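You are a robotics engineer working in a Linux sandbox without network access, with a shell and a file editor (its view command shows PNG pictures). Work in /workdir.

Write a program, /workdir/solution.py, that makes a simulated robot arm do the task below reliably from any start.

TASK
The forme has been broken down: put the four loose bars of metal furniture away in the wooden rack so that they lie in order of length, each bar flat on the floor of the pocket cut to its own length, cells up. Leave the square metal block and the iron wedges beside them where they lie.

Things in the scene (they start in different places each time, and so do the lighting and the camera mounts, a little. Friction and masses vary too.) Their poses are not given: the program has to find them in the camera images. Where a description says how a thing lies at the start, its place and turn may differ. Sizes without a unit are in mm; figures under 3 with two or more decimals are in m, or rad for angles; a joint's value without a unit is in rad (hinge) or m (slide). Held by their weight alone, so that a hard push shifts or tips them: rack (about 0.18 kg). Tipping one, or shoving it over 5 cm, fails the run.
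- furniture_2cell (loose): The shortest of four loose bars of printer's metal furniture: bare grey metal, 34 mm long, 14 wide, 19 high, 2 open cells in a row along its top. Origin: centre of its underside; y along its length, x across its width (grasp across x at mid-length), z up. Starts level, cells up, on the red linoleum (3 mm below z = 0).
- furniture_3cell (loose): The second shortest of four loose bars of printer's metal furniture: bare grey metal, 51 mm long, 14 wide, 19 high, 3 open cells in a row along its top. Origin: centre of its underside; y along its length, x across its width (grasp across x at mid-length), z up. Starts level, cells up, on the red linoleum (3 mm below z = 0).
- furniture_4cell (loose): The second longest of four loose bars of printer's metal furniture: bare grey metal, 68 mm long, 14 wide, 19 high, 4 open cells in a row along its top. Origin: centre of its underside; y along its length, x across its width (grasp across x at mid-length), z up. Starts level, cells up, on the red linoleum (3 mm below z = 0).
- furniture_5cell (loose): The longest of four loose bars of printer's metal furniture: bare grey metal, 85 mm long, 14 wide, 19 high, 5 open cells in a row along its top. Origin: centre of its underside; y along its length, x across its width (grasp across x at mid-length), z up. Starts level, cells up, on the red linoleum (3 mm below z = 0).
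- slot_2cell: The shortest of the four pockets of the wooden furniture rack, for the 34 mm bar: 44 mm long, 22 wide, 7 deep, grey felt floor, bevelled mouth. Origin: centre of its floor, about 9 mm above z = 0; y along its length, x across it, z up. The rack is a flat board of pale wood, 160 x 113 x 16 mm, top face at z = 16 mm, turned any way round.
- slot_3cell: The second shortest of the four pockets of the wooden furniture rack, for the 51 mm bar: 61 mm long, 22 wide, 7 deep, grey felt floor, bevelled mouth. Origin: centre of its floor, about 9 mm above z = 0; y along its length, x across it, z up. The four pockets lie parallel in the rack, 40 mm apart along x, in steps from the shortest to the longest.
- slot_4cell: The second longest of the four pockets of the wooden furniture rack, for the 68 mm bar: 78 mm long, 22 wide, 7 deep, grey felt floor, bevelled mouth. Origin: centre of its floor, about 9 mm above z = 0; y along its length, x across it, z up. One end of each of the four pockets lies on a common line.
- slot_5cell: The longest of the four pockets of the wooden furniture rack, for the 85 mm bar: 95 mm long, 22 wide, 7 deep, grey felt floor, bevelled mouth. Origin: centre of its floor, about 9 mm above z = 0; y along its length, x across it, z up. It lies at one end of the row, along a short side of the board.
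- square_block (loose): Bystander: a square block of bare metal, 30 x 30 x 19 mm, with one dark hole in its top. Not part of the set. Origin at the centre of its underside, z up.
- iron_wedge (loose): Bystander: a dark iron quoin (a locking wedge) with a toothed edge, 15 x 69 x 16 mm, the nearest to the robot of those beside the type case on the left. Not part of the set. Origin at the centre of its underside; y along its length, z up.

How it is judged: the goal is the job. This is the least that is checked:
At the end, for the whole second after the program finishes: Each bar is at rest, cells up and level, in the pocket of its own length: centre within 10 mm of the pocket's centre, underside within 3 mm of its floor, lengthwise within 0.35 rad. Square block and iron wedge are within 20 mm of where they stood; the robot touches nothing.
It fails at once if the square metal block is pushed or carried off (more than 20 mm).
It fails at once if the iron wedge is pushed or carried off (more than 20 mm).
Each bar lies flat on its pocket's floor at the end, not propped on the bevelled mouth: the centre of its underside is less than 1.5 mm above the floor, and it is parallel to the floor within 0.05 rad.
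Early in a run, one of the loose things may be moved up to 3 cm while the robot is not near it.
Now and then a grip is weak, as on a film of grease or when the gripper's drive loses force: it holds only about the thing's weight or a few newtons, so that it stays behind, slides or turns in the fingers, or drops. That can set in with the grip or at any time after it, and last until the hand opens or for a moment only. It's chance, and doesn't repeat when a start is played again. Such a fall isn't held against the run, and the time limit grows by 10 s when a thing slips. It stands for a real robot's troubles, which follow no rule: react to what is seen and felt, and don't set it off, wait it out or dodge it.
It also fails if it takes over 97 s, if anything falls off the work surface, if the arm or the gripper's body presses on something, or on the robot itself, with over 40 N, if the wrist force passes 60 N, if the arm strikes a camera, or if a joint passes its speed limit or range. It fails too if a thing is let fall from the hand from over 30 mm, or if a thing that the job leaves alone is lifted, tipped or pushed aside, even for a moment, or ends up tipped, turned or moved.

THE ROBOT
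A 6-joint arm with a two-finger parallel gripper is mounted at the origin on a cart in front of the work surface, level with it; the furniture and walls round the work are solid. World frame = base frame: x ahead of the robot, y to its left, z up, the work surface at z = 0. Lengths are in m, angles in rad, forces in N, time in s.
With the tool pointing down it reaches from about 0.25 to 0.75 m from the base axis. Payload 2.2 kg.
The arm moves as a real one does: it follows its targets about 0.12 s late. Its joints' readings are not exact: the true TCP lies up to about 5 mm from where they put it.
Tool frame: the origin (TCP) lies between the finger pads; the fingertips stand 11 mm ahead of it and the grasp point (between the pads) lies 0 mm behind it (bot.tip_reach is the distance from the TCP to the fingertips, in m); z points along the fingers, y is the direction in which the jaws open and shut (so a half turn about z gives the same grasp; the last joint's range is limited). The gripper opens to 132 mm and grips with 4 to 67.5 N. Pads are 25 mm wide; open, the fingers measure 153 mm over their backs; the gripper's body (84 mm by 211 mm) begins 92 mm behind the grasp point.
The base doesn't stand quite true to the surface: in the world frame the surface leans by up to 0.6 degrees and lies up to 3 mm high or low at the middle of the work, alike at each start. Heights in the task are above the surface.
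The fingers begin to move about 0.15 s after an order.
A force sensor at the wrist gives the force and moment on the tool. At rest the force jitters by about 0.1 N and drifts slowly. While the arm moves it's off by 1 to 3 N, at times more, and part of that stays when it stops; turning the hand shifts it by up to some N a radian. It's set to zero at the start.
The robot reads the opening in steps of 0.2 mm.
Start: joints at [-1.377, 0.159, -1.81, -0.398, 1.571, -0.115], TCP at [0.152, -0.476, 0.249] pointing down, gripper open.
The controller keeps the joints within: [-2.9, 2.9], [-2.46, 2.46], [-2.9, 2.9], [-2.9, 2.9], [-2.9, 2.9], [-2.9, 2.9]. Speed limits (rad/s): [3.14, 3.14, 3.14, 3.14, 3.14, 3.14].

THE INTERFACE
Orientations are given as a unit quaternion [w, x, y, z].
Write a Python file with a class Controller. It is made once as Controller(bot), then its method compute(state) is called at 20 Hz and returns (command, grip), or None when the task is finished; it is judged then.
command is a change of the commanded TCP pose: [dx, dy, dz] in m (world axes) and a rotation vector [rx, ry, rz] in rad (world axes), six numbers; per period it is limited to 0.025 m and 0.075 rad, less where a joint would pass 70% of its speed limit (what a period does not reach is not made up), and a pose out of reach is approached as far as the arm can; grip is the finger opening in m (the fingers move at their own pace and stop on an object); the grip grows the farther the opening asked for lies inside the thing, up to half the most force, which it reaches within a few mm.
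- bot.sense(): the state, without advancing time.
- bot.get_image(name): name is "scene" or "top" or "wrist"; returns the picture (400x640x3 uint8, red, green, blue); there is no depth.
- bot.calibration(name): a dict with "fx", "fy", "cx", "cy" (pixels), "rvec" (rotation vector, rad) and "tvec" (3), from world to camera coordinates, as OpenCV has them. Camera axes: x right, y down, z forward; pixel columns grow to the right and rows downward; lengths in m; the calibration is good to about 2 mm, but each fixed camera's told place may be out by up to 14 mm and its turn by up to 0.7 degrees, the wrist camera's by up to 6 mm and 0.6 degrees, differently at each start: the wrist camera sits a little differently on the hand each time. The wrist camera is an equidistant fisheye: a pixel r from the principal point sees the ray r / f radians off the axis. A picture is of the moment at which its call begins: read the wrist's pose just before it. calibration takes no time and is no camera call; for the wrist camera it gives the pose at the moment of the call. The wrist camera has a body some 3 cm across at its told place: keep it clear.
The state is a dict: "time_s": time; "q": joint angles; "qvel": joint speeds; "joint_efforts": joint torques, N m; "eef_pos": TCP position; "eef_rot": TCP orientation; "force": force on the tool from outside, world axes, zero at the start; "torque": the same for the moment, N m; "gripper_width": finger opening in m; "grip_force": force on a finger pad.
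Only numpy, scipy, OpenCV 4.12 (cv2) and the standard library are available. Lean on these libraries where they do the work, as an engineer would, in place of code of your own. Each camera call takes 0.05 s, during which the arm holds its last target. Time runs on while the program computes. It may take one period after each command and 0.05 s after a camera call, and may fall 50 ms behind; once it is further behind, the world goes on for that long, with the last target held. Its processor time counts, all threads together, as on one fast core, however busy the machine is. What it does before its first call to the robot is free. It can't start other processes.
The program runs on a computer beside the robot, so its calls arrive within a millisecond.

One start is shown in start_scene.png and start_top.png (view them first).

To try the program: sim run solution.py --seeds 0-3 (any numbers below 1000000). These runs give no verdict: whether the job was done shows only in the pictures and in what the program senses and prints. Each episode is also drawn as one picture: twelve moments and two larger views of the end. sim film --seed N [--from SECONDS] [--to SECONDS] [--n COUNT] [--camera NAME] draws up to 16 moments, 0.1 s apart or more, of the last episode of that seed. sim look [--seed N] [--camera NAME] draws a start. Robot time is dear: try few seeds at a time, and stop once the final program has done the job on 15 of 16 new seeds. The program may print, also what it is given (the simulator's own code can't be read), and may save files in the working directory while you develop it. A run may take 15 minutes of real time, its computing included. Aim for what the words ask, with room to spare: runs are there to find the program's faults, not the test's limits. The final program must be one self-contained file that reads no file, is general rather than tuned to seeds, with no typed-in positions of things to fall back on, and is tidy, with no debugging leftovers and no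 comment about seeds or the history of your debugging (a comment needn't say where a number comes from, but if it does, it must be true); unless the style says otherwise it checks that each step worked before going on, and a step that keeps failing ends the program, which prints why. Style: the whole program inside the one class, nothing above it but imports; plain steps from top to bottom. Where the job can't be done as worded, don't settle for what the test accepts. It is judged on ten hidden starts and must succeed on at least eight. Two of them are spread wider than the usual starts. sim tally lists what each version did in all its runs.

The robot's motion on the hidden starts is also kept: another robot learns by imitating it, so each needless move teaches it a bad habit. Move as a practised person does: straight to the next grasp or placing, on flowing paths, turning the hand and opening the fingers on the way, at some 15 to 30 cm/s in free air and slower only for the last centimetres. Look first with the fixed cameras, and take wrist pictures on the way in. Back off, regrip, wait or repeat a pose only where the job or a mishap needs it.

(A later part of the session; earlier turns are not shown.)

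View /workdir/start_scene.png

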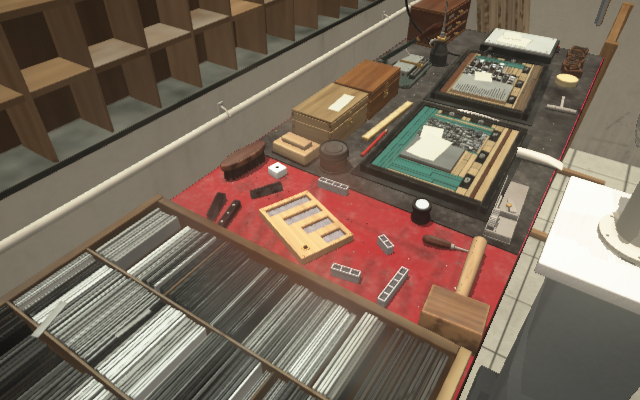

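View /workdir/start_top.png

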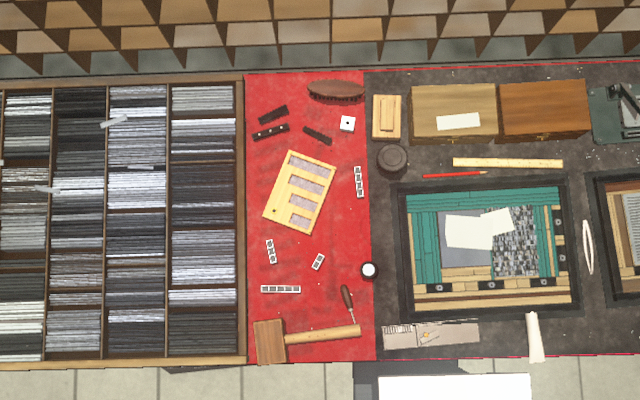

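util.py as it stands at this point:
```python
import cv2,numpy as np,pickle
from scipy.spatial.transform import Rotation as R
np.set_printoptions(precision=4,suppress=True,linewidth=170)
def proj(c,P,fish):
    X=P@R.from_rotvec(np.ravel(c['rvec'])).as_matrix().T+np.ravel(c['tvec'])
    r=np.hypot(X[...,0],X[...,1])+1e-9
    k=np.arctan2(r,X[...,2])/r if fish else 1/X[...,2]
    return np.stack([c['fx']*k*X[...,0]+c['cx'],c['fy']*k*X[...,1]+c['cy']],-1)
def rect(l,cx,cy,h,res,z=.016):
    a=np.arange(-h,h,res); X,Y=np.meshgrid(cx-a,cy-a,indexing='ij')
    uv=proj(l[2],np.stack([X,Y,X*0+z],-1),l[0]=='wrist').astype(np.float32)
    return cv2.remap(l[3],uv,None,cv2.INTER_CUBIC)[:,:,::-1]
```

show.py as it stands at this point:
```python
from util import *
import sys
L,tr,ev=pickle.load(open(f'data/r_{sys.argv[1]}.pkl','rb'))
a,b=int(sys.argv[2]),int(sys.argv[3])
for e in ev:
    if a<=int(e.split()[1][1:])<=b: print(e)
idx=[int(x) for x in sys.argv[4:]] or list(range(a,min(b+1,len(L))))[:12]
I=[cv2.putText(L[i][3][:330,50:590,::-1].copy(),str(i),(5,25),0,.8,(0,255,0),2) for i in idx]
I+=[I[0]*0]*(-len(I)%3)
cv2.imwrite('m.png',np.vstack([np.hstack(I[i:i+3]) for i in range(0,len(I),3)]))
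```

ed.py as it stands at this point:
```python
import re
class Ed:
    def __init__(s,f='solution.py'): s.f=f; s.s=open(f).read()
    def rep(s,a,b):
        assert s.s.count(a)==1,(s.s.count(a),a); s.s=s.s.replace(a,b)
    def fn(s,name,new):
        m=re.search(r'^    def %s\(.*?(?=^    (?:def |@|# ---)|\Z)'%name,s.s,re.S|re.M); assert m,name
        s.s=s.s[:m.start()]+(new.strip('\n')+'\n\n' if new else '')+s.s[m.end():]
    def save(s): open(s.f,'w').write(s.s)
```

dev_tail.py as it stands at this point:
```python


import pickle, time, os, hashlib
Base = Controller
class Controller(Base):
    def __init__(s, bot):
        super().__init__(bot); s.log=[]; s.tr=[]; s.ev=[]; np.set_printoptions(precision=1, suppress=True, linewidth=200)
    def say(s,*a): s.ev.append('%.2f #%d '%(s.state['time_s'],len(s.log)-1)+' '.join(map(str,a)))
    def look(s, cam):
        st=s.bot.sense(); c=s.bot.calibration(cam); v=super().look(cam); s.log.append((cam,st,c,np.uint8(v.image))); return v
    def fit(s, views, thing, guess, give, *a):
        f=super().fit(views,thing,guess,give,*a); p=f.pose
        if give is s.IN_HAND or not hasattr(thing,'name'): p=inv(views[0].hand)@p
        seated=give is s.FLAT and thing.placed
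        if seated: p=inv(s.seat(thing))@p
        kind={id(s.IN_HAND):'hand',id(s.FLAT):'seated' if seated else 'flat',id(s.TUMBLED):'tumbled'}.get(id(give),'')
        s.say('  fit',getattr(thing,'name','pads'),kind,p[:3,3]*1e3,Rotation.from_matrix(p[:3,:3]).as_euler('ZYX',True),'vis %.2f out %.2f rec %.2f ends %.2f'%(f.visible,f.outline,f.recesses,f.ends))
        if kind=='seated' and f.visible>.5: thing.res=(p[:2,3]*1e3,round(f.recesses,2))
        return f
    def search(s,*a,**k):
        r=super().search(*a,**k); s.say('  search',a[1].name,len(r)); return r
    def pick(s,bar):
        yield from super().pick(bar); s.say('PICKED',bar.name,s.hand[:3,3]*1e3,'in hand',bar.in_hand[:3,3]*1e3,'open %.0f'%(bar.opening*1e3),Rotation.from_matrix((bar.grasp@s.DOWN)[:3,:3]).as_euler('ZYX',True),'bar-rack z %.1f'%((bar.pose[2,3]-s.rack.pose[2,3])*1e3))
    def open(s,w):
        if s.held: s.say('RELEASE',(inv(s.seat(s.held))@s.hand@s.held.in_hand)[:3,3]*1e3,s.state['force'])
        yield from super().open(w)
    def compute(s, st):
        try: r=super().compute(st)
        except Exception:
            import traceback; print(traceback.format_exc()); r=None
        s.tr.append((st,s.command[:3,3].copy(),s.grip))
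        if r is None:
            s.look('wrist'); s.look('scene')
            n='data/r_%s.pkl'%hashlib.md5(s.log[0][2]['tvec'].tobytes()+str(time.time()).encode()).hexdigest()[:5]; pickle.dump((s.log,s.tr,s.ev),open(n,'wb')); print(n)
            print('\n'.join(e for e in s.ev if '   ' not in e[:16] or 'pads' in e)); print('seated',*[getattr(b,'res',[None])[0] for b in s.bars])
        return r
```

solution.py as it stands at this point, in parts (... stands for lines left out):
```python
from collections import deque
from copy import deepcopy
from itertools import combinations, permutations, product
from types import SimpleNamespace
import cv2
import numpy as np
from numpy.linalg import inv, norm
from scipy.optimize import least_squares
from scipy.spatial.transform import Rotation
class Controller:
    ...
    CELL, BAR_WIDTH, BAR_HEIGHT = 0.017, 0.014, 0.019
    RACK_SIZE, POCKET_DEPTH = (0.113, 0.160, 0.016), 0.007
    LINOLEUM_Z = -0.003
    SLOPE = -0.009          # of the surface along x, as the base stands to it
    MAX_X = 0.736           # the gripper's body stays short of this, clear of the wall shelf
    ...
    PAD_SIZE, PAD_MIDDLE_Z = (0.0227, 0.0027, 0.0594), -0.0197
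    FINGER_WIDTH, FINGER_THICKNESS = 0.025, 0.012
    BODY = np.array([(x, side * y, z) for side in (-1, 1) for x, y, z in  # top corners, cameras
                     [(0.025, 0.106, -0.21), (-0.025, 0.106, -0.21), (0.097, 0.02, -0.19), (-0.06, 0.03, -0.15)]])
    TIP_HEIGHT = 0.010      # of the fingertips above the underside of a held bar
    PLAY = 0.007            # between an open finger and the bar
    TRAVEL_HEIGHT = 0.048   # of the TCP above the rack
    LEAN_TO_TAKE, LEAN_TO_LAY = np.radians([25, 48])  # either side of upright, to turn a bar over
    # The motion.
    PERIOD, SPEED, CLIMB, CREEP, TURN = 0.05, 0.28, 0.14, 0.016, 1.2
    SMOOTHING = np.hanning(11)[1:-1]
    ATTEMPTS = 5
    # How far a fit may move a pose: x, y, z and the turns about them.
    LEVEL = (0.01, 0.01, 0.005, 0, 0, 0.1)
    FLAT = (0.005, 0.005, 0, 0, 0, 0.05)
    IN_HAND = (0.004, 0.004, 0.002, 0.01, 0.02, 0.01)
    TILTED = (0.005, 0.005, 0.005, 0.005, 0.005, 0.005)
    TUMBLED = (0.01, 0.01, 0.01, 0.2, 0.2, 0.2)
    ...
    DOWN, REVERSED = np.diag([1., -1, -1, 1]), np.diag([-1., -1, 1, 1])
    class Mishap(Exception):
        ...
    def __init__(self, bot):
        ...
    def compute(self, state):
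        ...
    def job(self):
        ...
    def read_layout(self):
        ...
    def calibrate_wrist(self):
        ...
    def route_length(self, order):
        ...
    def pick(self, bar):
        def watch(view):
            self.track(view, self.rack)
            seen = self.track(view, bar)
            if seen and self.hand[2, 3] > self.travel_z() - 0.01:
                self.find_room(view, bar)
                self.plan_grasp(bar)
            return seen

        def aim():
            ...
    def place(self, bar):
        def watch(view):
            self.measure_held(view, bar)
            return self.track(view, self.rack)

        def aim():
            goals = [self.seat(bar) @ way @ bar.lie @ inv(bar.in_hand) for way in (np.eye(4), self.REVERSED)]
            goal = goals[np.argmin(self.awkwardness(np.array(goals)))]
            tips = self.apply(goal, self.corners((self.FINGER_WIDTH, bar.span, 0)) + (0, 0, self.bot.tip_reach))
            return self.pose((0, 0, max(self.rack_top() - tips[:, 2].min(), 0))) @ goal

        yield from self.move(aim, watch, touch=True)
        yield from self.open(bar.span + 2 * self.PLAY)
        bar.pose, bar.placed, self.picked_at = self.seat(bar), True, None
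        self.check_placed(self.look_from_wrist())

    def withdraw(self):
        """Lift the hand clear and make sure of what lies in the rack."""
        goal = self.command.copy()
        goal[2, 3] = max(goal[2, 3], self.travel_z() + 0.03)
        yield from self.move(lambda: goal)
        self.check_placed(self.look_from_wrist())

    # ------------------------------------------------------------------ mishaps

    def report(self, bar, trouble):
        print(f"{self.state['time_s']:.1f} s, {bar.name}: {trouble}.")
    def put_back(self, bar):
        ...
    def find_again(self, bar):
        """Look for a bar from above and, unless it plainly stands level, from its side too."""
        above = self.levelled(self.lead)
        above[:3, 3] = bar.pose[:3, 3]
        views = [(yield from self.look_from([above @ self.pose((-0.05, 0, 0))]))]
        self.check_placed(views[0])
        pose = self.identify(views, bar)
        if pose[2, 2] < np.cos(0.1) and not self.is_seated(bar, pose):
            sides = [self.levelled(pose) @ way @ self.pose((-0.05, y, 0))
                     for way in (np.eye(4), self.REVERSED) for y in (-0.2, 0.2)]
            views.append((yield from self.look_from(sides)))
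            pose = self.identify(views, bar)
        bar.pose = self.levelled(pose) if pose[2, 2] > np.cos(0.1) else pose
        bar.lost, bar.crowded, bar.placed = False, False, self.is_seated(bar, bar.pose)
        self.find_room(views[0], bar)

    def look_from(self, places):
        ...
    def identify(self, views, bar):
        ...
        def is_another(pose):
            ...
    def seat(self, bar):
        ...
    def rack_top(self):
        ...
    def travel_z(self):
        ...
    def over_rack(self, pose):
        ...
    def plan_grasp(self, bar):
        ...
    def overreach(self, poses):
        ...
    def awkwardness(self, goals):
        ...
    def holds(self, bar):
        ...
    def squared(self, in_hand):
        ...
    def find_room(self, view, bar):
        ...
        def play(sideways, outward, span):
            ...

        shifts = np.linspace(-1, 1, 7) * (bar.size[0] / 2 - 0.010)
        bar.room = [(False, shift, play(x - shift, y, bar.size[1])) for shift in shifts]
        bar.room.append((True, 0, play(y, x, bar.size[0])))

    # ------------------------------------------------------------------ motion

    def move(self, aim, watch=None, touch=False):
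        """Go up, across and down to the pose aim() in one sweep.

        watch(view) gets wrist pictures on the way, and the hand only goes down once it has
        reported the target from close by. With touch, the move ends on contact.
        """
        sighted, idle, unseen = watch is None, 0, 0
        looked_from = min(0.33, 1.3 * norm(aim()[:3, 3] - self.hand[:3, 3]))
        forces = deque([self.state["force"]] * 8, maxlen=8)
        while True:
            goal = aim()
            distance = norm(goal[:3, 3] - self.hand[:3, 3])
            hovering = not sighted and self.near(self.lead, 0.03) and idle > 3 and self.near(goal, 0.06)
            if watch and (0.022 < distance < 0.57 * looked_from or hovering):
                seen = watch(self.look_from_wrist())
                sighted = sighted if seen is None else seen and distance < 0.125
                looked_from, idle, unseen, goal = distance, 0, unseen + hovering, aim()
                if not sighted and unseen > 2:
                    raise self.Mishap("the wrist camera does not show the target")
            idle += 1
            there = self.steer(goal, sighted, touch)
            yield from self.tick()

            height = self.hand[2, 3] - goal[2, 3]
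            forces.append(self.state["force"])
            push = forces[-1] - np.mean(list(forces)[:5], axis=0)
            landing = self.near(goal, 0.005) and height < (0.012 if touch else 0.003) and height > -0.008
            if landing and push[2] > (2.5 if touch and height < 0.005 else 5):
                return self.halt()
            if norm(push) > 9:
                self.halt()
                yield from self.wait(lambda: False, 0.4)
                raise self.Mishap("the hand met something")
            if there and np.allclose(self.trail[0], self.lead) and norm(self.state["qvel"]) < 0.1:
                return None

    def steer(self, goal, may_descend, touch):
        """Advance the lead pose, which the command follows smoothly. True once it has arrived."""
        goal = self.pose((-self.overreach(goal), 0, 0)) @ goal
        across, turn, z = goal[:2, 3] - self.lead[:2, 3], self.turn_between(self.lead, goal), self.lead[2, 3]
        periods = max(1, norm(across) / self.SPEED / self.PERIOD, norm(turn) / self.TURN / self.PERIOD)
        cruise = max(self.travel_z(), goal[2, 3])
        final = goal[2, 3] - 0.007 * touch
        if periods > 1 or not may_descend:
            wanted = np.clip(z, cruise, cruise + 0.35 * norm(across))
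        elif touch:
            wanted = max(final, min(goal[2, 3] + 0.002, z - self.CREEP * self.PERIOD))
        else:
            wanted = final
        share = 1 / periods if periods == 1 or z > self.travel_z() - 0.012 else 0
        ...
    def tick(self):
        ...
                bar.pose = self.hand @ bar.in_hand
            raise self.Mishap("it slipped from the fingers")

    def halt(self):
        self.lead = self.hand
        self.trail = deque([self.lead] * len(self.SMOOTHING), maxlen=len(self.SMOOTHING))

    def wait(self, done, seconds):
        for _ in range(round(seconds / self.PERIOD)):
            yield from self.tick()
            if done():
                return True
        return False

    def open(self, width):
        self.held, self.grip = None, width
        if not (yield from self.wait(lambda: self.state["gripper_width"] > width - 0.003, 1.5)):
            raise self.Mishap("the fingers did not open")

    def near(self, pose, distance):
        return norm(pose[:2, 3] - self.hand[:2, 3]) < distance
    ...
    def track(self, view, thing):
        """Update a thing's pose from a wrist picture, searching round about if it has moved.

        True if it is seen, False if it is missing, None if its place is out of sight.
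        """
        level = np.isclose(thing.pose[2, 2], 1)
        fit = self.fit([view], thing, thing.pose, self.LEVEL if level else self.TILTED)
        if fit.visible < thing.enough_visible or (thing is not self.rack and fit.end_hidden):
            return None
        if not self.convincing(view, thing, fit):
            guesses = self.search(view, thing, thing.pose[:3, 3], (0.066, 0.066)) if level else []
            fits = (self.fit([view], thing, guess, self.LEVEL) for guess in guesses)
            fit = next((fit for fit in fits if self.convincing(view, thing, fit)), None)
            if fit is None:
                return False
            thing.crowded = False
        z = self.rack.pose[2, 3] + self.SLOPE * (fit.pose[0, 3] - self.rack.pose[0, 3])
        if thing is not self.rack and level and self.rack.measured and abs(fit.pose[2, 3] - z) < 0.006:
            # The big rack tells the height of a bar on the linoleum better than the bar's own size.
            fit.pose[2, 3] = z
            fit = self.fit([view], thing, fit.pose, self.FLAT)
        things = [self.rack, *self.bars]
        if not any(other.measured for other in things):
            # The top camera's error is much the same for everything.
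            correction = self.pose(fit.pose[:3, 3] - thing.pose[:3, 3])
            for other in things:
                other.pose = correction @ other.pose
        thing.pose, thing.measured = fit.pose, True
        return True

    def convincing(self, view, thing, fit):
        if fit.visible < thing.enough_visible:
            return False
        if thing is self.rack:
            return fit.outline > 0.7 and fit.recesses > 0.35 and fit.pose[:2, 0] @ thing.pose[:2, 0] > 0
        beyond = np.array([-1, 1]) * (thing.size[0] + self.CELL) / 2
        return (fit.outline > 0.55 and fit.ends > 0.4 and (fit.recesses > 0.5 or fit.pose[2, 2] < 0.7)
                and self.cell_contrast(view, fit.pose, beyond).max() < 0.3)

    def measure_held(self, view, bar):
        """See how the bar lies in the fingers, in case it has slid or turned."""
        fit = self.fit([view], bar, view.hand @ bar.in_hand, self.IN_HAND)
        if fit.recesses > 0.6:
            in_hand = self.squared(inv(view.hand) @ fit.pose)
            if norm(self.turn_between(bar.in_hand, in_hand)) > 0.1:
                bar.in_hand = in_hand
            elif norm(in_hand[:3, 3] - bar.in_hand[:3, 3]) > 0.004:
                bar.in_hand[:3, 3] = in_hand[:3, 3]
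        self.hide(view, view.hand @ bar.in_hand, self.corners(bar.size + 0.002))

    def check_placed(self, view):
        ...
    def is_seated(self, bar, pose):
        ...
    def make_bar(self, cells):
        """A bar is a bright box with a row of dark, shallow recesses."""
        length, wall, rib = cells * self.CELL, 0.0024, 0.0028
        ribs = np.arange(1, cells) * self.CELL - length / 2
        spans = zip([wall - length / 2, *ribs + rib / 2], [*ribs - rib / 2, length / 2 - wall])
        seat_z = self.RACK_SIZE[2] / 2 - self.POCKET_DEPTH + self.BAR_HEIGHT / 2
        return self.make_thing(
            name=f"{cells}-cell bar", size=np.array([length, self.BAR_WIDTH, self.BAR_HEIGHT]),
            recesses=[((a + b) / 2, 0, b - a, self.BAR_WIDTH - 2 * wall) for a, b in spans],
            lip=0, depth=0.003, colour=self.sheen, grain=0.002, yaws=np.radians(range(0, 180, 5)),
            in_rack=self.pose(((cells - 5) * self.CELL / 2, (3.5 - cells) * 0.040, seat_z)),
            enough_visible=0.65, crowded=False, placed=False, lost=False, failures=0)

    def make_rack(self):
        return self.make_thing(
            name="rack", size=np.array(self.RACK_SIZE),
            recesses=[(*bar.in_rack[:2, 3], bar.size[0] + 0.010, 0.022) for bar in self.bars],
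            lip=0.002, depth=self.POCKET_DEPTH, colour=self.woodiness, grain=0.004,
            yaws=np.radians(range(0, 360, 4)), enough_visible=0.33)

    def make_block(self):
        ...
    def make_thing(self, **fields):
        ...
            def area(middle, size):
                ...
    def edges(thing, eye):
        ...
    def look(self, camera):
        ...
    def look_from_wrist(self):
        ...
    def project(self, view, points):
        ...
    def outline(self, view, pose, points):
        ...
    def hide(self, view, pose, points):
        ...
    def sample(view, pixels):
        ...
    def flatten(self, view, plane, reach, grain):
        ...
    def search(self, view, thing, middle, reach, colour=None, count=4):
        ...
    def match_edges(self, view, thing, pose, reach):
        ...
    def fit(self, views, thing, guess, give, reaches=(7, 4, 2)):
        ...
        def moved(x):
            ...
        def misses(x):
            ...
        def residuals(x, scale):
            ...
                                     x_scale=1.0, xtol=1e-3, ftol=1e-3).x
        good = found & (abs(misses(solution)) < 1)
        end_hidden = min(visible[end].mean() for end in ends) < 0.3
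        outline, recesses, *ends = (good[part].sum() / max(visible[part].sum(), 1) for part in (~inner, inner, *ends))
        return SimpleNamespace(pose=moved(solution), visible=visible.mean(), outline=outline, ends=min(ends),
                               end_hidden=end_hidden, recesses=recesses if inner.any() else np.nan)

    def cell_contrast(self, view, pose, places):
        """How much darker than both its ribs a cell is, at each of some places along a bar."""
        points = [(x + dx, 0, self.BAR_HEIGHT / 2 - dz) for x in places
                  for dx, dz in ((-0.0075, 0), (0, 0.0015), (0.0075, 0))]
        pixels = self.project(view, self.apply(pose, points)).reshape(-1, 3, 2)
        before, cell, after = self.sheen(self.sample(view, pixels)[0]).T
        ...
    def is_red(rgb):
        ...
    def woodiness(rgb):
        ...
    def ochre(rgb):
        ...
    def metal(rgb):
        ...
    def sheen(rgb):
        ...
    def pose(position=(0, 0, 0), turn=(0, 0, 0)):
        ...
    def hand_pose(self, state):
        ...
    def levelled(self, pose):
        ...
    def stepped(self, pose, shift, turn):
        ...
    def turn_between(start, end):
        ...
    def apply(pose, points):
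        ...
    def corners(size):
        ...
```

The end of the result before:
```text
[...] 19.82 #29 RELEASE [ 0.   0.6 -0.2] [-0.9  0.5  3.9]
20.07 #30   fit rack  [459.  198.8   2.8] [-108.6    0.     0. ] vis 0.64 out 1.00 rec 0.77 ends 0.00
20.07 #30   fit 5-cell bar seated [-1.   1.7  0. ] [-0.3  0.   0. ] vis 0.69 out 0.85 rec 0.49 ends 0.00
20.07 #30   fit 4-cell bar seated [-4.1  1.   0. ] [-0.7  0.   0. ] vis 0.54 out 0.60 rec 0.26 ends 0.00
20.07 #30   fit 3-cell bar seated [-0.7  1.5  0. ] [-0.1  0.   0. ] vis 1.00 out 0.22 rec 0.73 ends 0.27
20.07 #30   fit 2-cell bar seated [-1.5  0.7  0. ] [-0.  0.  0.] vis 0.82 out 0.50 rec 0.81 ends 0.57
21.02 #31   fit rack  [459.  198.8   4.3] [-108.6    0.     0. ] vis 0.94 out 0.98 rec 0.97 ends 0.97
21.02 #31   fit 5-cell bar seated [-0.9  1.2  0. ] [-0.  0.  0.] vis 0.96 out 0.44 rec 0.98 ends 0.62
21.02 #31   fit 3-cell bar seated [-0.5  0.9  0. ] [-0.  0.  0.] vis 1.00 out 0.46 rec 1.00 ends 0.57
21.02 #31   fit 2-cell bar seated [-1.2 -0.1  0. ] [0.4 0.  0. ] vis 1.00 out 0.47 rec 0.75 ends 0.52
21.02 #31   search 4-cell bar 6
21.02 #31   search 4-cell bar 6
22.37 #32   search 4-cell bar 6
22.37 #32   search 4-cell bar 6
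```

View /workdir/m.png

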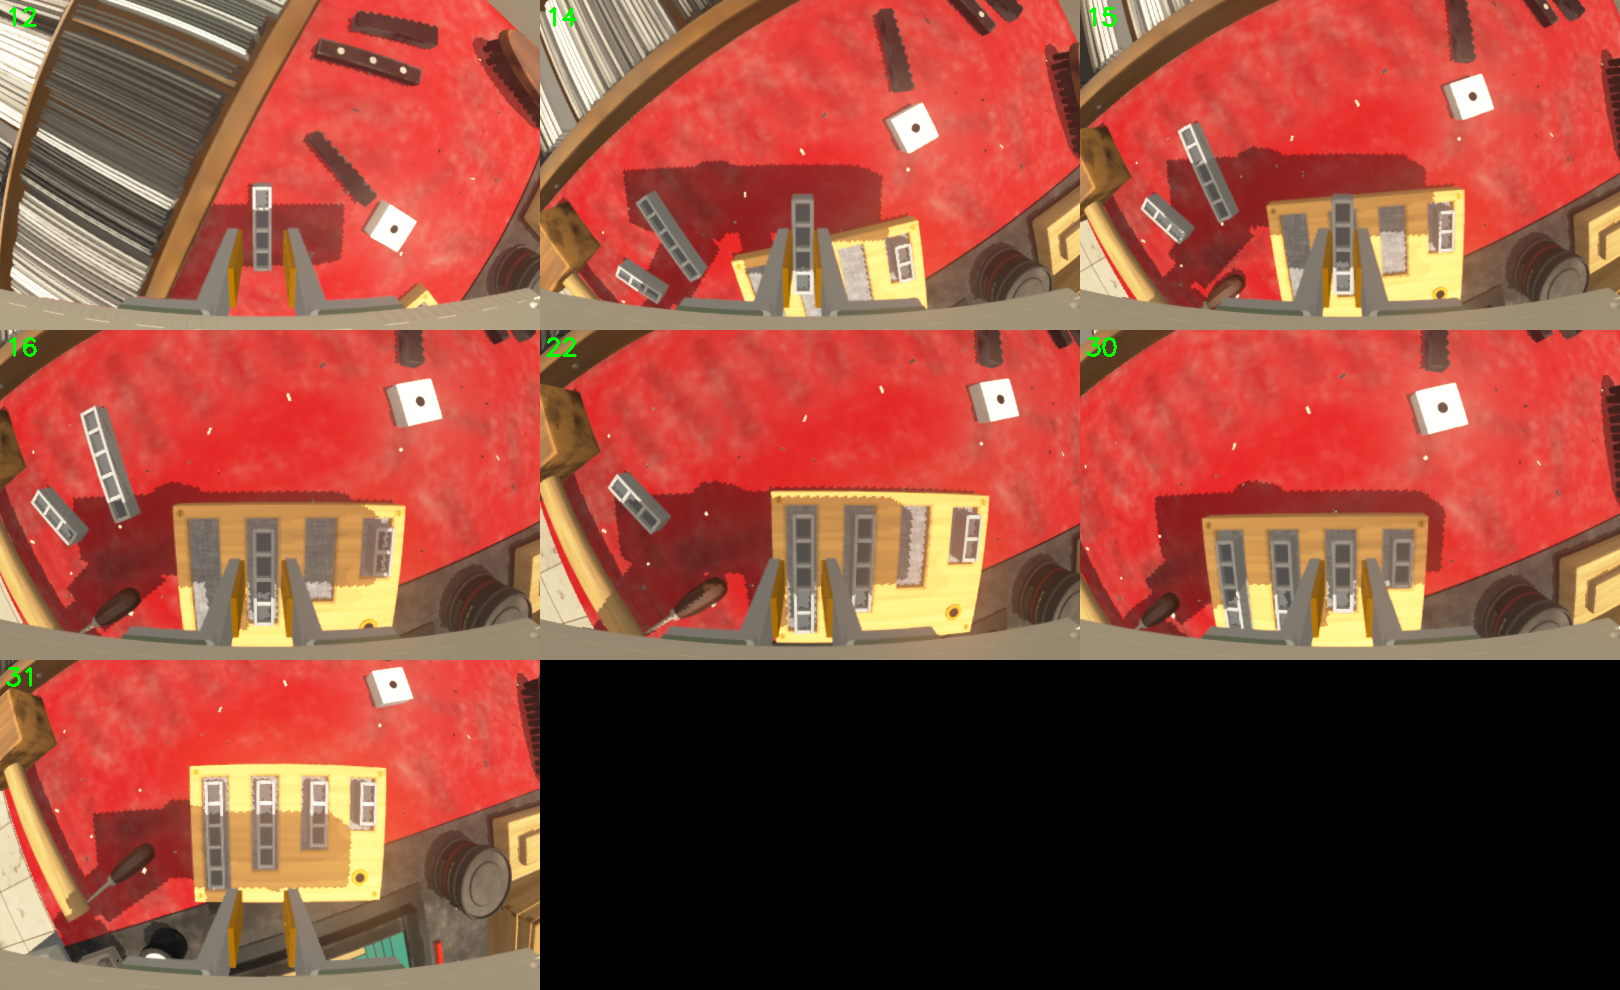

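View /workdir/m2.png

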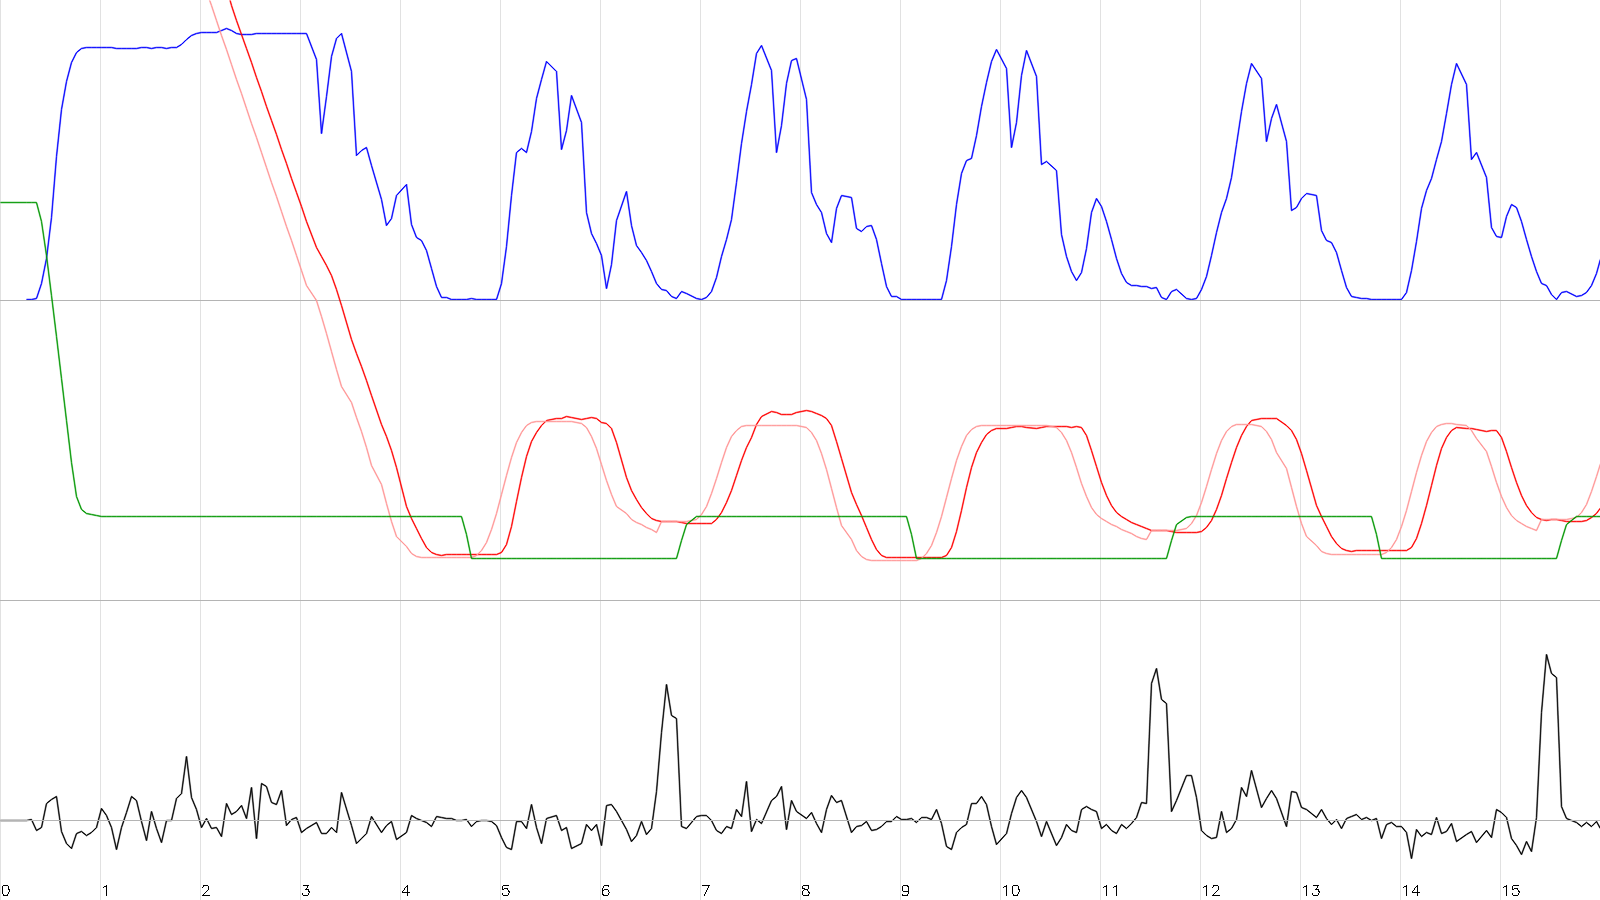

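```bash
cd /workdir; python3 -c "
from util import *
for n,a,b in(('b9dab',11.2,11.8),('46288',19.9,20.55),('8d5a1',11.95,12.4)):
  L,tr,ev=pickle.load(open(f'data/r_{n}.pkl','rb')); print()
  for st,p,g in tr:
    if a<st['time_s']<b: print(round(st['time_s'],2),st['eef_pos']*1e3,round(p[2]*1e3,1),round(st['gripper_width'],4),round(st['grip_force'],1),st['force'].round(1),st['torque'].round(2))
"; python3 show.py 8d5a1 0 0 11 14 15 17 18 30 >/dev/null
```

View /workdir/m.png

```text

11.22 [440.9533 213.7455  27.7531] 23.6 0.0139 12.9 [-0.2  1.3 -0.3] [0.01 0.01 0.01]
11.27 [441.1338 213.6759  26.7869] 22.8 0.0139 12.9 [-0.1  1.  -0.6] [0.02 0.01 0.02]
11.32 [441.2886 213.6252  25.9894] 22.0 0.0139 12.9 [-0.2  1.7 -0.2] [ 0.03 -0.    0.02]
11.37 [441.3805 213.5911  25.2099] 21.3 0.0139 12.9 [0.  1.3 0.1] [0.04 0.01 0.01]
11.42 [441.4997 213.6206  24.483 ] 20.6 0.0139 12.9 [-0.4  1.3  1.1] [0.04 0.1  0.01]
11.47 [441.5919 213.6359  23.7483] 20.1 0.0139 12.9 [-0.2  1.1  1.1] [0.05 0.09 0.03]
11.52 [441.705  213.6468  23.1014] 23.1 0.0137 33.8 [-3.  -0.3  9.1] [-0.18  0.63  0.01]
11.57 [442.3837 213.8728  23.0922] 23.1 0.0137 33.8 [-2.5  0.6 10.1] [-0.09  0.54  0.01]
11.62 [442.5123 213.9002  23.1146] 23.1 0.0137 33.8 [-2.7  0.9  8. ] [-0.05  0.53  0.  ]
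11.67 [442.5458 213.8886  23.1166] 23.1 0.0137 33.8 [-2.5  1.1  7.8] [ 0.05  0.54 -0.  ]
11.72 [442.3065 213.5782  22.8778] 23.1 0.0198 0.0 [-0.   0.8  0.5] [ 0.02 -0.01  0.02]
11.77 [441.8662 213.3168  22.6086] 23.2 0.0251 0.6 [-1.4  1.5  1.3] [0.11 0.26 0.01]

19.95 [562.9887 231.5803  30.9395] 24.2 0.0137 33.7 [-0.5  0.2 -1.5] [ 0.25 -0.19 -0.03]
20.0 [562.8586 230.8796  28.8904] 23.4 0.0137 33.7 [-0.5 -0.   0.2] [ 0.23 -0.21 -0.04]
20.05 [562.9609 230.3694  27.5556] 22.6 0.0137 33.7 [-0.5  0.2 -0.2] [ 0.23 -0.2  -0.03]
20.1 [563.0881 229.9782  26.5218] 21.8 0.0137 33.7 [-0.6 -0.5 -0.4] [ 0.23 -0.23 -0.04]
20.15 [563.1344 229.667   25.5515] 21.1 0.0137 33.8 [-0.6  0.1 -0. ] [ 0.22 -0.22 -0.04]
20.2 [563.0919 229.4199  24.5665] 20.4 0.0137 33.7 [-0.6 -0.5 -0.1] [ 0.22 -0.21 -0.04]
20.25 [563.0023 229.2299  23.5836] 19.9 0.0137 33.8 [-0.8 -0.4 -0.4] [ 0.22 -0.21 -0.03]
20.3 [563.2482 229.2165  23.1142] 23.1 0.0137 33.8 [-2.7 -1.3  8.7] [-0.36  0.72 -0.08]
20.35 [563.7052 229.3082  23.1125] 23.1 0.0137 33.8 [-3.1 -1.   8.9] [-0.38  0.78 -0.09]
20.4 [563.898  229.3047  23.1424] 23.1 0.0137 33.8 [-2.2 -0.1  6.2] [-0.07  0.47 -0.1 ]
20.45 [563.9936 229.2381  23.1542] 23.1 0.0137 33.8 [-1.6  0.3  5.4] [ 0.03  0.34 -0.1 ]
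20.5 [563.6604 228.9643  22.7852] 23.1 0.0198 0.0 [-1.  -0.2  0.3] [ 0.19 -0.19 -0.04]

11.97 [521.2682 269.8924  28.2743] 23.1 0.0137 27.9 [ 0.3 -0.2 -1.1] [0.01 0.02 0.  ]
12.02 [521.119  270.2905  26.6027] 22.3 0.0137 27.9 [ 0.2 -0.4 -1.2] [ 0.01 -0.    0.02]
12.07 [521.114  270.676   25.5636] 21.5 0.0137 27.9 [ 0.3 -0.4 -0.7] [0.01 0.01 0.03]
12.12 [521.1172 270.9952  24.7487] 20.7 0.0137 27.9 [ 0.4 -0.  -0.7] [ 0.02 -0.    0.02]
12.17 [521.0762 271.2255  23.9458] 19.9 0.0137 27.9 [ 0.3 -0.2 -0.3] [0.01 0.02 0.03]
12.22 [520.9806 271.374   23.0852] 19.3 0.0137 27.9 [0.2 0.  0. ] [0.02 0.01 0.01]
12.27 [521.1601 271.574   22.5235] 22.5 0.0139 27.9 [-0.5 -0.4  3.1] [-0.08  0.22  0.01]
12.32 [521.2884 271.7306  21.9824] 22.5 0.0139 27.9 [-0.2 -0.2  3. ] [-0.04  0.2   0.02]
12.37 [521.2486 271.8214  21.8317] 22.5 0.0139 27.9 [ 0.6 -0.2  0.9] [-0.06 -0.01  0.02]
```

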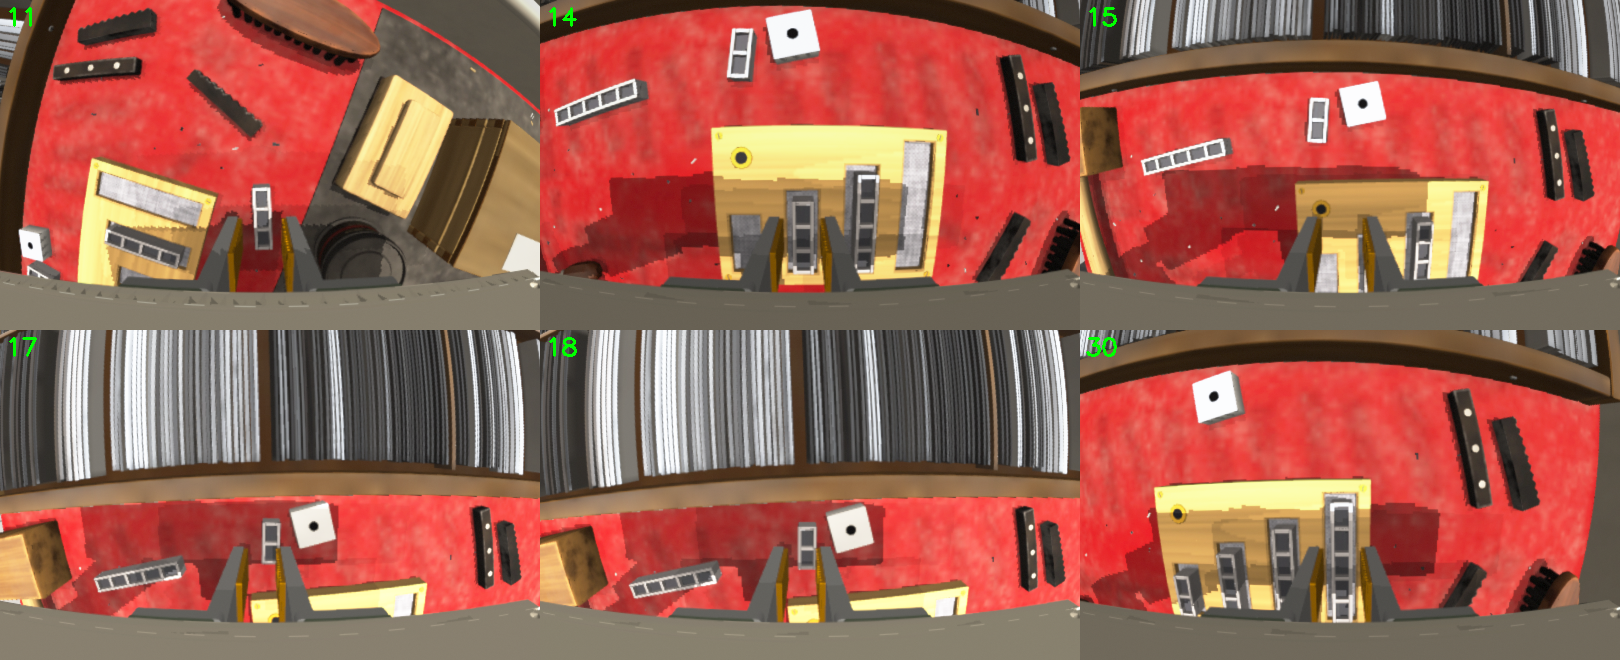

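```bash
cd /workdir; python3 - <<'E'
from ed import Ed
e=Ed()
e.rep('''    PERIOD, SPEED, CLIMB, CREEP, TURN = 0.05, 0.28, 0.14, 0.016, 1.2
    SMOOTHING = np.hanning(11)[1:-1]
''','''    BEAT = 0.025            # the path is laid out in half control periods
    SPEED, CLIMB, CREEP, TURN = 0.27, 0.14, 0.016, 1.1
    SMOOTHING = np.hanning(20)[1:-1]
''')
e.fn("move",'''
    def move(self, aim, watch=None, touch=False):
        """Go up, across and down to the pose aim() in one sweep.

        watch(view) gets wrist pictures on the way, and the hand only goes right down once it
        has reported the target from close by. With touch, the move creeps on until contact.
        """
        goal = aim()
        sighted, look, idle, waits = watch is None, False, 0, 0
        looked_from = min(0.36, 1.3 * norm(goal[:3, 3] - self.hand[:3, 3]))
        forces = deque([self.state["force"]] * 8, maxlen=8)
        deadline = self.state["time_s"] + 10
        while self.state["time_s"] < deadline:
            distance, looked = norm(goal[:3, 3] - self.hand[:3, 3]), look
            if looked:
                seen = watch(self.look_from_wrist())
                sighted = sighted if seen is None else seen and distance < 0.125
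                if not sighted and waits > 2:
                    raise self.Mishap("the wrist camera does not show the target")
            goal, idle = aim(), 0 if looked else idle + 1
            waiting = not sighted and self.near(goal, 0.04) and idle > 2
            look = bool(watch and (0.025 < distance < 0.57 * looked_from or waiting))
            if look:
                looked_from, waits = distance, waits + waiting
            # The arm holds its target during a picture; the steps before and after make up for it.
            for _ in range(2 + looked + look):
                there = self.steer(goal, sighted, touch)
            yield from self.send()

            forces.append(self.state["force"])
            push = forces[-1] - np.mean(list(forces)[:5], axis=0)
            height = self.hand[2, 3] - goal[2, 3]
            landing = self.near(goal, 0.005) and -0.008 < height < (0.012 if touch else 0.003)
            if landing and push[2] > (2.5 if touch and height < 0.005 else 5):
                self.halt()
                return
            if norm(push) > 9:
                self.halt()
                yield from self.wait(lambda: norm(self.state["qvel"]) < 0.05, 0.5)
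                raise self.Mishap("the hand met something")
            arrived = there and np.allclose(self.command, self.lead, atol=2e-4)
            if arrived and (np.allclose(self.hand, self.lead, atol=0.002) or norm(self.state["qvel"]) < 0.02):
                return
        raise self.Mishap("the hand did not get there")
''')
e.fn("steer",'''
    def steer(self, goal, sighted, touch):
        """Advance the lead pose, which the command trails smoothly, by a beat. True on arrival."""
        goal = self.pose((-self.overreach(goal), 0, 0)) @ goal
        across, turn, z = goal[:2, 3] - self.lead[:2, 3], self.turn_between(self.lead, goal), self.lead[2, 3]
        beats = max(1, norm(across) / self.SPEED / self.BEAT, norm(turn) / self.TURN / self.BEAT)
        cruise, final = max(self.travel_z(), goal[2, 3]), goal[2, 3] - 0.007 * touch
        high = z > self.travel_z() - 0.016
        if beats > (5 if high else 2):
            wanted = np.clip(z, cruise, cruise + 0.35 * norm(across))
        elif not sighted:
            wanted = cruise - 0.008
        elif touch:
            wanted = max(final, min(goal[2, 3] + 0.002, z - self.CREEP * self.BEAT))
        else:
            wanted = final
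        share = 1 / beats if high or beats <= 2 else 0
        rise = np.clip(wanted - z, -self.CLIMB * self.BEAT, self.CLIMB * self.BEAT)
        self.lead = self.stepped(self.lead, (*share * across, rise), share * turn)
        self.lead[0, 3] -= self.overreach(self.lead)
        self.trail.append(self.lead)
        return beats == 1 and sighted and np.isclose(self.lead[2, 3], final)
''')
e.fn("tick",'''
    def send(self):
        """Send one command, then feel whether the held bar is still there."""
        smooth = np.average(self.trail, axis=0, weights=self.SMOOTHING)
        shift, turn = smooth[:3, 3] - self.command[:3, 3], self.turn_between(self.command, smooth)
        # Stay within what the arm does in one period, or the rest of the step would be lost.
        twist = norm(turn) + norm(shift) / norm(smooth[:2, 3])
        step = np.r_[shift, turn] / max(1, norm(shift) / 0.022, norm(turn) / 0.074, twist / 0.105)
        self.command = self.stepped(self.command, step[:3], step[3:])
        yield step, self.grip
        if self.held and self.state["gripper_width"] < self.held.span - 0.004:
            bar, self.held = self.held, None
            if not self.near(self.picked_at, 0.005):
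                bar.pose = self.hand @ bar.in_hand
            raise self.Mishap("it slipped from the fingers")
''')
e.fn("wait",'''
    def wait(self, done, seconds):
        for _ in range(round(seconds / self.BEAT / 2)):
            self.trail.extend([self.lead] * 2)
            yield from self.send()
            if done():
                return True
        return False
''')
e.fn("withdraw",'''
    def withdraw(self):
        """Lift the hand clear and make sure of what lies in the rack."""
        view = yield from self.look_from([self.levelled(self.lead) @ self.pose((-0.04, 0, 0))])
        self.check_placed(view, self.bars)
''')
e.rep('''        bar.pose, bar.placed, self.picked_at = self.seat(bar), True, None
        self.check_placed(self.look_from_wrist())
''','''        bar.pose, bar.placed, self.picked_at = self.seat(bar), True, None
        self.check_placed(self.look_from_wrist(), [bar])
''')
e.rep("self.check_placed(views[0])","self.track(views[0], self.rack)")
e.fn("check_placed",'''
    def check_placed(self, view, bars):
        """Put bars back on the list whose pocket is in plain view and does not show them seated."""
        self.track(view, self.rack)
        for bar in bars:
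            if bar.placed and self.seen_seated(view, bar) is False:
                self.report(bar, "it is not seated")
                bar.pose, bar.placed, bar.lost, bar.failures = self.seat(bar), False, True, bar.failures + 1
''')
e.fn("is_seated",'''
    def seen_seated(self, view, bar):
        """Whether a bar's cells show it within its pocket's floor. None if it is out of sight."""
        fits = [self.fit([view], bar.cells, self.seat(bar) @ self.pose((x, y, 0)), self.FLAT, (4, 2))
                for x, y in product((-0.002, 0.002), (-0.0015, 0.0015))]
        fit = max(fits, key=lambda fit: fit.recesses)
        if fit.visible < 0.8:
            return None
        return bool(fit.recesses > 0.55 and fit.ends > 0.25 and self.is_seated(bar, fit.pose))

    def is_seated(self, bar, pose):
        corners = self.apply(inv(self.seat(bar)) @ pose, self.corners(bar.size))
        return pose[2, 2] > 0.9 and np.all(abs(corners) < bar.size / 2 + (0.0055, 0.0045, 0.004))
''')
e.rep('''        self.track(views[0], self.rack)
        pose = self.identify(views, bar)
        if pose[2, 2] < np.cos(0.1) and not self.is_seated(bar, pose):''','''        self.track(views[0], self.rack)
        if self.seen_seated(views[0], bar):
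            bar.lost, bar.placed = False, True
            return
        pose = self.identify(views, bar)
        if pose[2, 2] < np.cos(0.1):''')
e.rep("fit = self.fit([view], bar, view.hand @ bar.in_hand, self.IN_HAND)","fit = self.fit([view], bar, view.hand @ bar.in_hand, self.IN_HAND, (5, 3, 2))")
e.rep("        return self.make_thing(\n            name=f\"{cells}-cell bar\"","        bar = self.make_thing(\n            name=f\"{cells}-cell bar\"")
e.rep("lost=False, failures=0)\n","""lost=False, failures=0)
        # On grey felt a bar has no outline to speak of.
        bar.cells = SimpleNamespace(**{**vars(bar), "boxes": []})
        return bar
""")
e.rep('''        beyond = np.array([-1, 1]) * (thing.size[0] + self.CELL) / 2
''','')
e.rep("self.cell_contrast(view, fit.pose, beyond).max() < 0.3)","not self.runs_on(view, thing, fit.pose))")
e.fn("cell_contrast",'''
    def runs_on(self, view, bar, pose):
        """Whether a further cell, grey between two bright ribs, lies beyond either end of a bar."""
        points = [(side * (bar.size[0] / 2 + x), 0, self.BAR_HEIGHT / 2 - depth) for side in (-1, 1)
                  for x, depth in ((0, 0), (self.CELL / 2, 0.0015), (self.CELL - 0.0007, 0))]
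        pixels = self.project(view, self.apply(pose, points)).reshape(2, 3, 2)
        sheen = self.sheen(self.sample(view, pixels)[0])
        contrast = sheen[:, ::2] - sheen[:, 1:2]
        return np.any((contrast.min(1) > 0.3) & (contrast.max(1) < 1))
''')
e.rep('''        z = self.rack.pose[2, 3] + self.SLOPE * (fit.pose[0, 3] - self.rack.pose[0, 3])
''','''        z = self.rack.pose[2, 3] + 0.0015 + self.SLOPE * (fit.pose[0, 3] - self.rack.pose[0, 3])
''')
e.rep("abs(fit.pose[2, 3] - z) < 0.006","abs(fit.pose[2, 3] - z) < 0.007")
e.rep('''            # The big rack tells the height of a bar on the linoleum better than the bar's own size.
            fit.pose[2, 3] = z
''','''            # A small bar's height is uncertain; the big rack on the same surface steadies it.
            fit.pose[2, 3] += 0.6 * (z - fit.pose[2, 3])
''')
e.rep('''            self.track(view, self.rack)
            seen =''','''            if not any(other.placed for other in self.bars):
                self.track(view, self.rack)
            seen =''')
e.save()
e=Ed('dev_tail.py')
e.rep("give is s.FLAT and thing.placed","give is s.FLAT and not thing.boxes")
e.rep("if kind=='seated' and f.visible>.5: thing.res=(p[:2,3]*1e3,round(f.recesses,2))","if kind=='seated' and f.visible>.8 and (len(s.log),f.recesses)>getattr(thing,'key',(0,0)): thing.key=(len(s.log),f.recesses); thing.res='%s%.2f'%(p[:2,3]*1e3,f.recesses)")
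e.rep("getattr(b,'res',[None])[0]","getattr(b.cells,'res',None)")
e.rep("s.state['force'])","s.state['force'],'grip %.0f'%s.state['grip_force'])")
e.save()
E
cat solution.py dev_tail.py > dev.py; sim run dev.py --seeds 12,23,25,27; sim tally | tail -3
```

```text
seed 12: ran (13.52 s, 0.12 s of it while the program computed)
  peaks (forces smoothed over 0.04 s; joint_speed as a share of its limit): {'wrist_N': 19.91, 'joint_speed': 0.36}
  printed:
    12.0 s, 4-cell bar: the hand met something.
    Giving up: the hand met something.
    data/r_25516.pkl
    0.00 #1   fit pads  [ 2.5  1.  -6.1] [ 0.2 -0.   0.1] vis 1.00 out 0.99 rec nan ends 0.98
    4.77 #5 PICKED 2-cell bar [328.1 350.8  17.1] in hand [-0.4  0.  12.6] open 28 [180.   0.   0.] bar-rack z 2.3
    6.57 #8 RELEASE [-0.1 -0.2 -0.7] [-1.8 -0.3  4.5] grip 34
    9.57 #11 PICKED 4-cell bar [525.  389.3  16.5] in hand [ 0.3  0.  12.9] open 28 [ 0.  0. -0.] bar-rack z 0.3
    seated None None None [0.3 0.5]0.93
seed 23: ran (22.77 s, 0.12 s of it while the program computed)
  peaks (forces smoothed over 0.04 s; joint_speed as a share of its limit): {'wrist_N': 14.52, 'joint_speed': 0.41}
  printed:
    All four bars lie in their pockets.
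    data/r_169e3.pkl
    0.00 #1   fit pads  [-1.1  2.4 -7.1] [ 0.3 -0.1 -0.2] vis 1.00 out 1.00 rec nan ends 1.00
    4.57 #5 PICKED 4-cell bar [363.5 290.7  17.4] in hand [-0.6  0.  12.8] open 28 [180.   0.   0.] bar-rack z 2.0
    5.97 #8 RELEASE [-0.4  0.3  1.7] [-3.5  1.1 16. ] grip 34
    8.57 #12 PICKED 2-cell bar [347.8 412.3  16.4] in hand [ 1.9  0.  12.6] open 19 [ 0.  0. -0.] bar-rack z 0.9
    10.67 #15 RELEASE [ 0.3  0.6 -1.5] [-1.5  0.2  5.1] grip 34
    13.32 #19 PICKED 3-cell bar [448.8 397.7  16.6] in hand [-0.4  0.  12.3] open 28 [180.   0.   0.] bar-rack z 0.7
    14.92 #22 RELEASE [-1.1  0.9  0.4] [-2.   0.7  7.2] grip 34
    17.72 #26 PICKED 5-cell bar [661.3 243.9  15.8] in hand [-0.1  0.  13.5] open 28 [ 0.  -5.7 -0. ] bar-rack z -1.0
    20.07 #30 RELEASE [2.6 1.5 1.7] [-3.6 -0.9 11.2] grip 34
    seated [2.1 3.1]1.00 [-0.6  2.1]1.00 [-0.8  2.5]0.97 [0.5 1.6]0.70
seed 25: ran (22.02 s, 1.77 s of it while the program computed)
  peaks (forces smoothed over 0.04 s; joint_speed as a share of its limit): {'wrist_N': 10.98, 'joint_speed': 0.51}
  printed:
    9.1 s, 5-cell bar: the wrist camera does not show the target.
    11.8 s, 5-cell bar: the wrist camera does not show the target.
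    14.3 s, 5-cell bar: the wrist camera does not show the target.
    17.0 s, 5-cell bar: the wrist camera does not show the target.
    19.7 s, 5-cell bar: the wrist camera does not show the target.
    Giving up: the 5-cell bar went wrong 5 times.
    data/r_4b08e.pkl
    0.00 #1   fit pads  [-1.7 -2.3 -2.6] [-0.1  0.1  0.2] vis 1.00 out 1.00 rec nan ends 1.00
    4.67 #5 PICKED 4-cell bar [342.6 313.2  18.1] in hand [-0.3  0.  12.3] open 28 [180.   0.   0.] bar-rack z 1.9
    6.72 #8 RELEASE [-0.5  2.2  2.3] [-3.  -0.4 16.3] grip 34
    seated None [-0.9  2.1]0.95 None None
seed 27: ran (39.02 s, 0.12 s of it while the program computed)
  peaks (forces smoothed over 0.04 s; joint_speed as a share of its limit): {'wrist_N': 9.45, 'joint_speed': 0.41}
  printed:
    18.0 s, 5-cell bar: it slipped from the fingers.
    20.9 s, 5-cell bar: the wrist camera does not show the target.
    25.5 s, 5-cell bar: the wrist camera does not show the target.
    30.1 s, 5-cell bar: the wrist camera does not show the target.
    34.7 s, 5-cell bar: the wrist camera does not show the target.
    Giving up: the 5-cell bar went wrong 5 times.
    data/r_2b775.pkl
    0.00 #1   fit pads  [ 1.3  5.6 -0. ] [-0.   0.1 -0.3] vis 1.00 out 1.00 rec nan ends 1.00
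    4.42 #5 PICKED 4-cell bar [317.1 304.7  18.6] in hand [-0.4  0.  12.8] open 28 [ 0.  0. -0.] bar-rack z 1.0
    6.17 #9 RELEASE [-2.1  1.5  2.8] [-5.7 -0.8  9.4] grip 34
    8.82 #14 PICKED 2-cell bar [375.8 413.2  16.5] in hand [-0.2  0.  12.6] open 19 [ 0.  0. -0.] bar-rack z 1.6
    10.47 #17 RELEASE [-0.5  0.5 -2. ] [-2.1  0.4  3.6] grip 34
    13.22 #20 PICKED 3-cell bar [454.3 375.5  17.6] in hand [ 0.3  0.  13. ] open 28 [ 0.  0. -0.] bar-rack z 0.5
    15.42 #23 RELEASE [0.8 1.  0.5] [-2.   0.9  7.6] grip 34
    17.52 #27 PICKED 5-cell bar [658.3 251.2  16.4] in hand [-0.9  0.  13.8] open 99 [-90.   -8.6   0. ] bar-rack z -0.4
    19.22 #28 PICKED 5-cell bar [656.5 248.4  16.3] in hand [-1.   0.  13.6] open 99 [-90.   -8.6   0. ] bar-rack z -0.4
    22.42 #32 RELEASE [116.1  19.6 -10.9] [-0.7 -0.2  3.5] grip 34
    23.82 #33 PICKED 5-cell bar [657.3 247.9  16.3] in hand [-0.1  0.  13.7] open 99 [-90.   -8.6   0. ] bar-rack z -0.4
    27.02 #37 RELEASE [117.1  18.2 -11.1] [-0.6 -0.3  2.2] grip 23
    28.42 #38 PICKED 5-cell bar [658.5 247.6  16.4] in hand [ 0.   0.  13.8] open 99 [-90.   -8.6   0. ] bar-rack z -0.3
    31.62 #42 RELEASE [118.3  17.2 -10.9] [-1.4 -0.6  4.6] grip 34
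    33.12 #43 PICKED 5-cell bar [660.  247.3  16.3] in hand [ 0.2  0.  13.6] open 99 [-90.   -8.6   0. ] bar-rack z -0.3
    36.27 #47 RELEASE [119.6  16.2 -10.8] [-0.6  0.3  3.7] grip 34
    seated None [-1.6  1.5]0.92 [1.3 0.9]0.98 [1.7 0.5]0.97
seed 12 drawn, picture: /workdir/pics/film_15_12.png
seed 23 drawn, picture: /workdir/pics/film_15_23.png
seed 25 drawn, picture: /workdir/pics/film_15_25.png
seed 27 drawn, picture: /workdir/pics/film_15_27.png
4 run
version 7, dev.py: 3 runs, on seeds 1,6,24; peak wrist force 10 N, highest fall 0 mm, largest shift of a thing to be left alone 0 mm
version 8, dev.py: 4 runs, on seeds 12,23,25,27; peak wrist force 20 N, highest fall 0 mm, largest shift of a thing to be left alone 0 mm
The program as it stands hasn't run.
```

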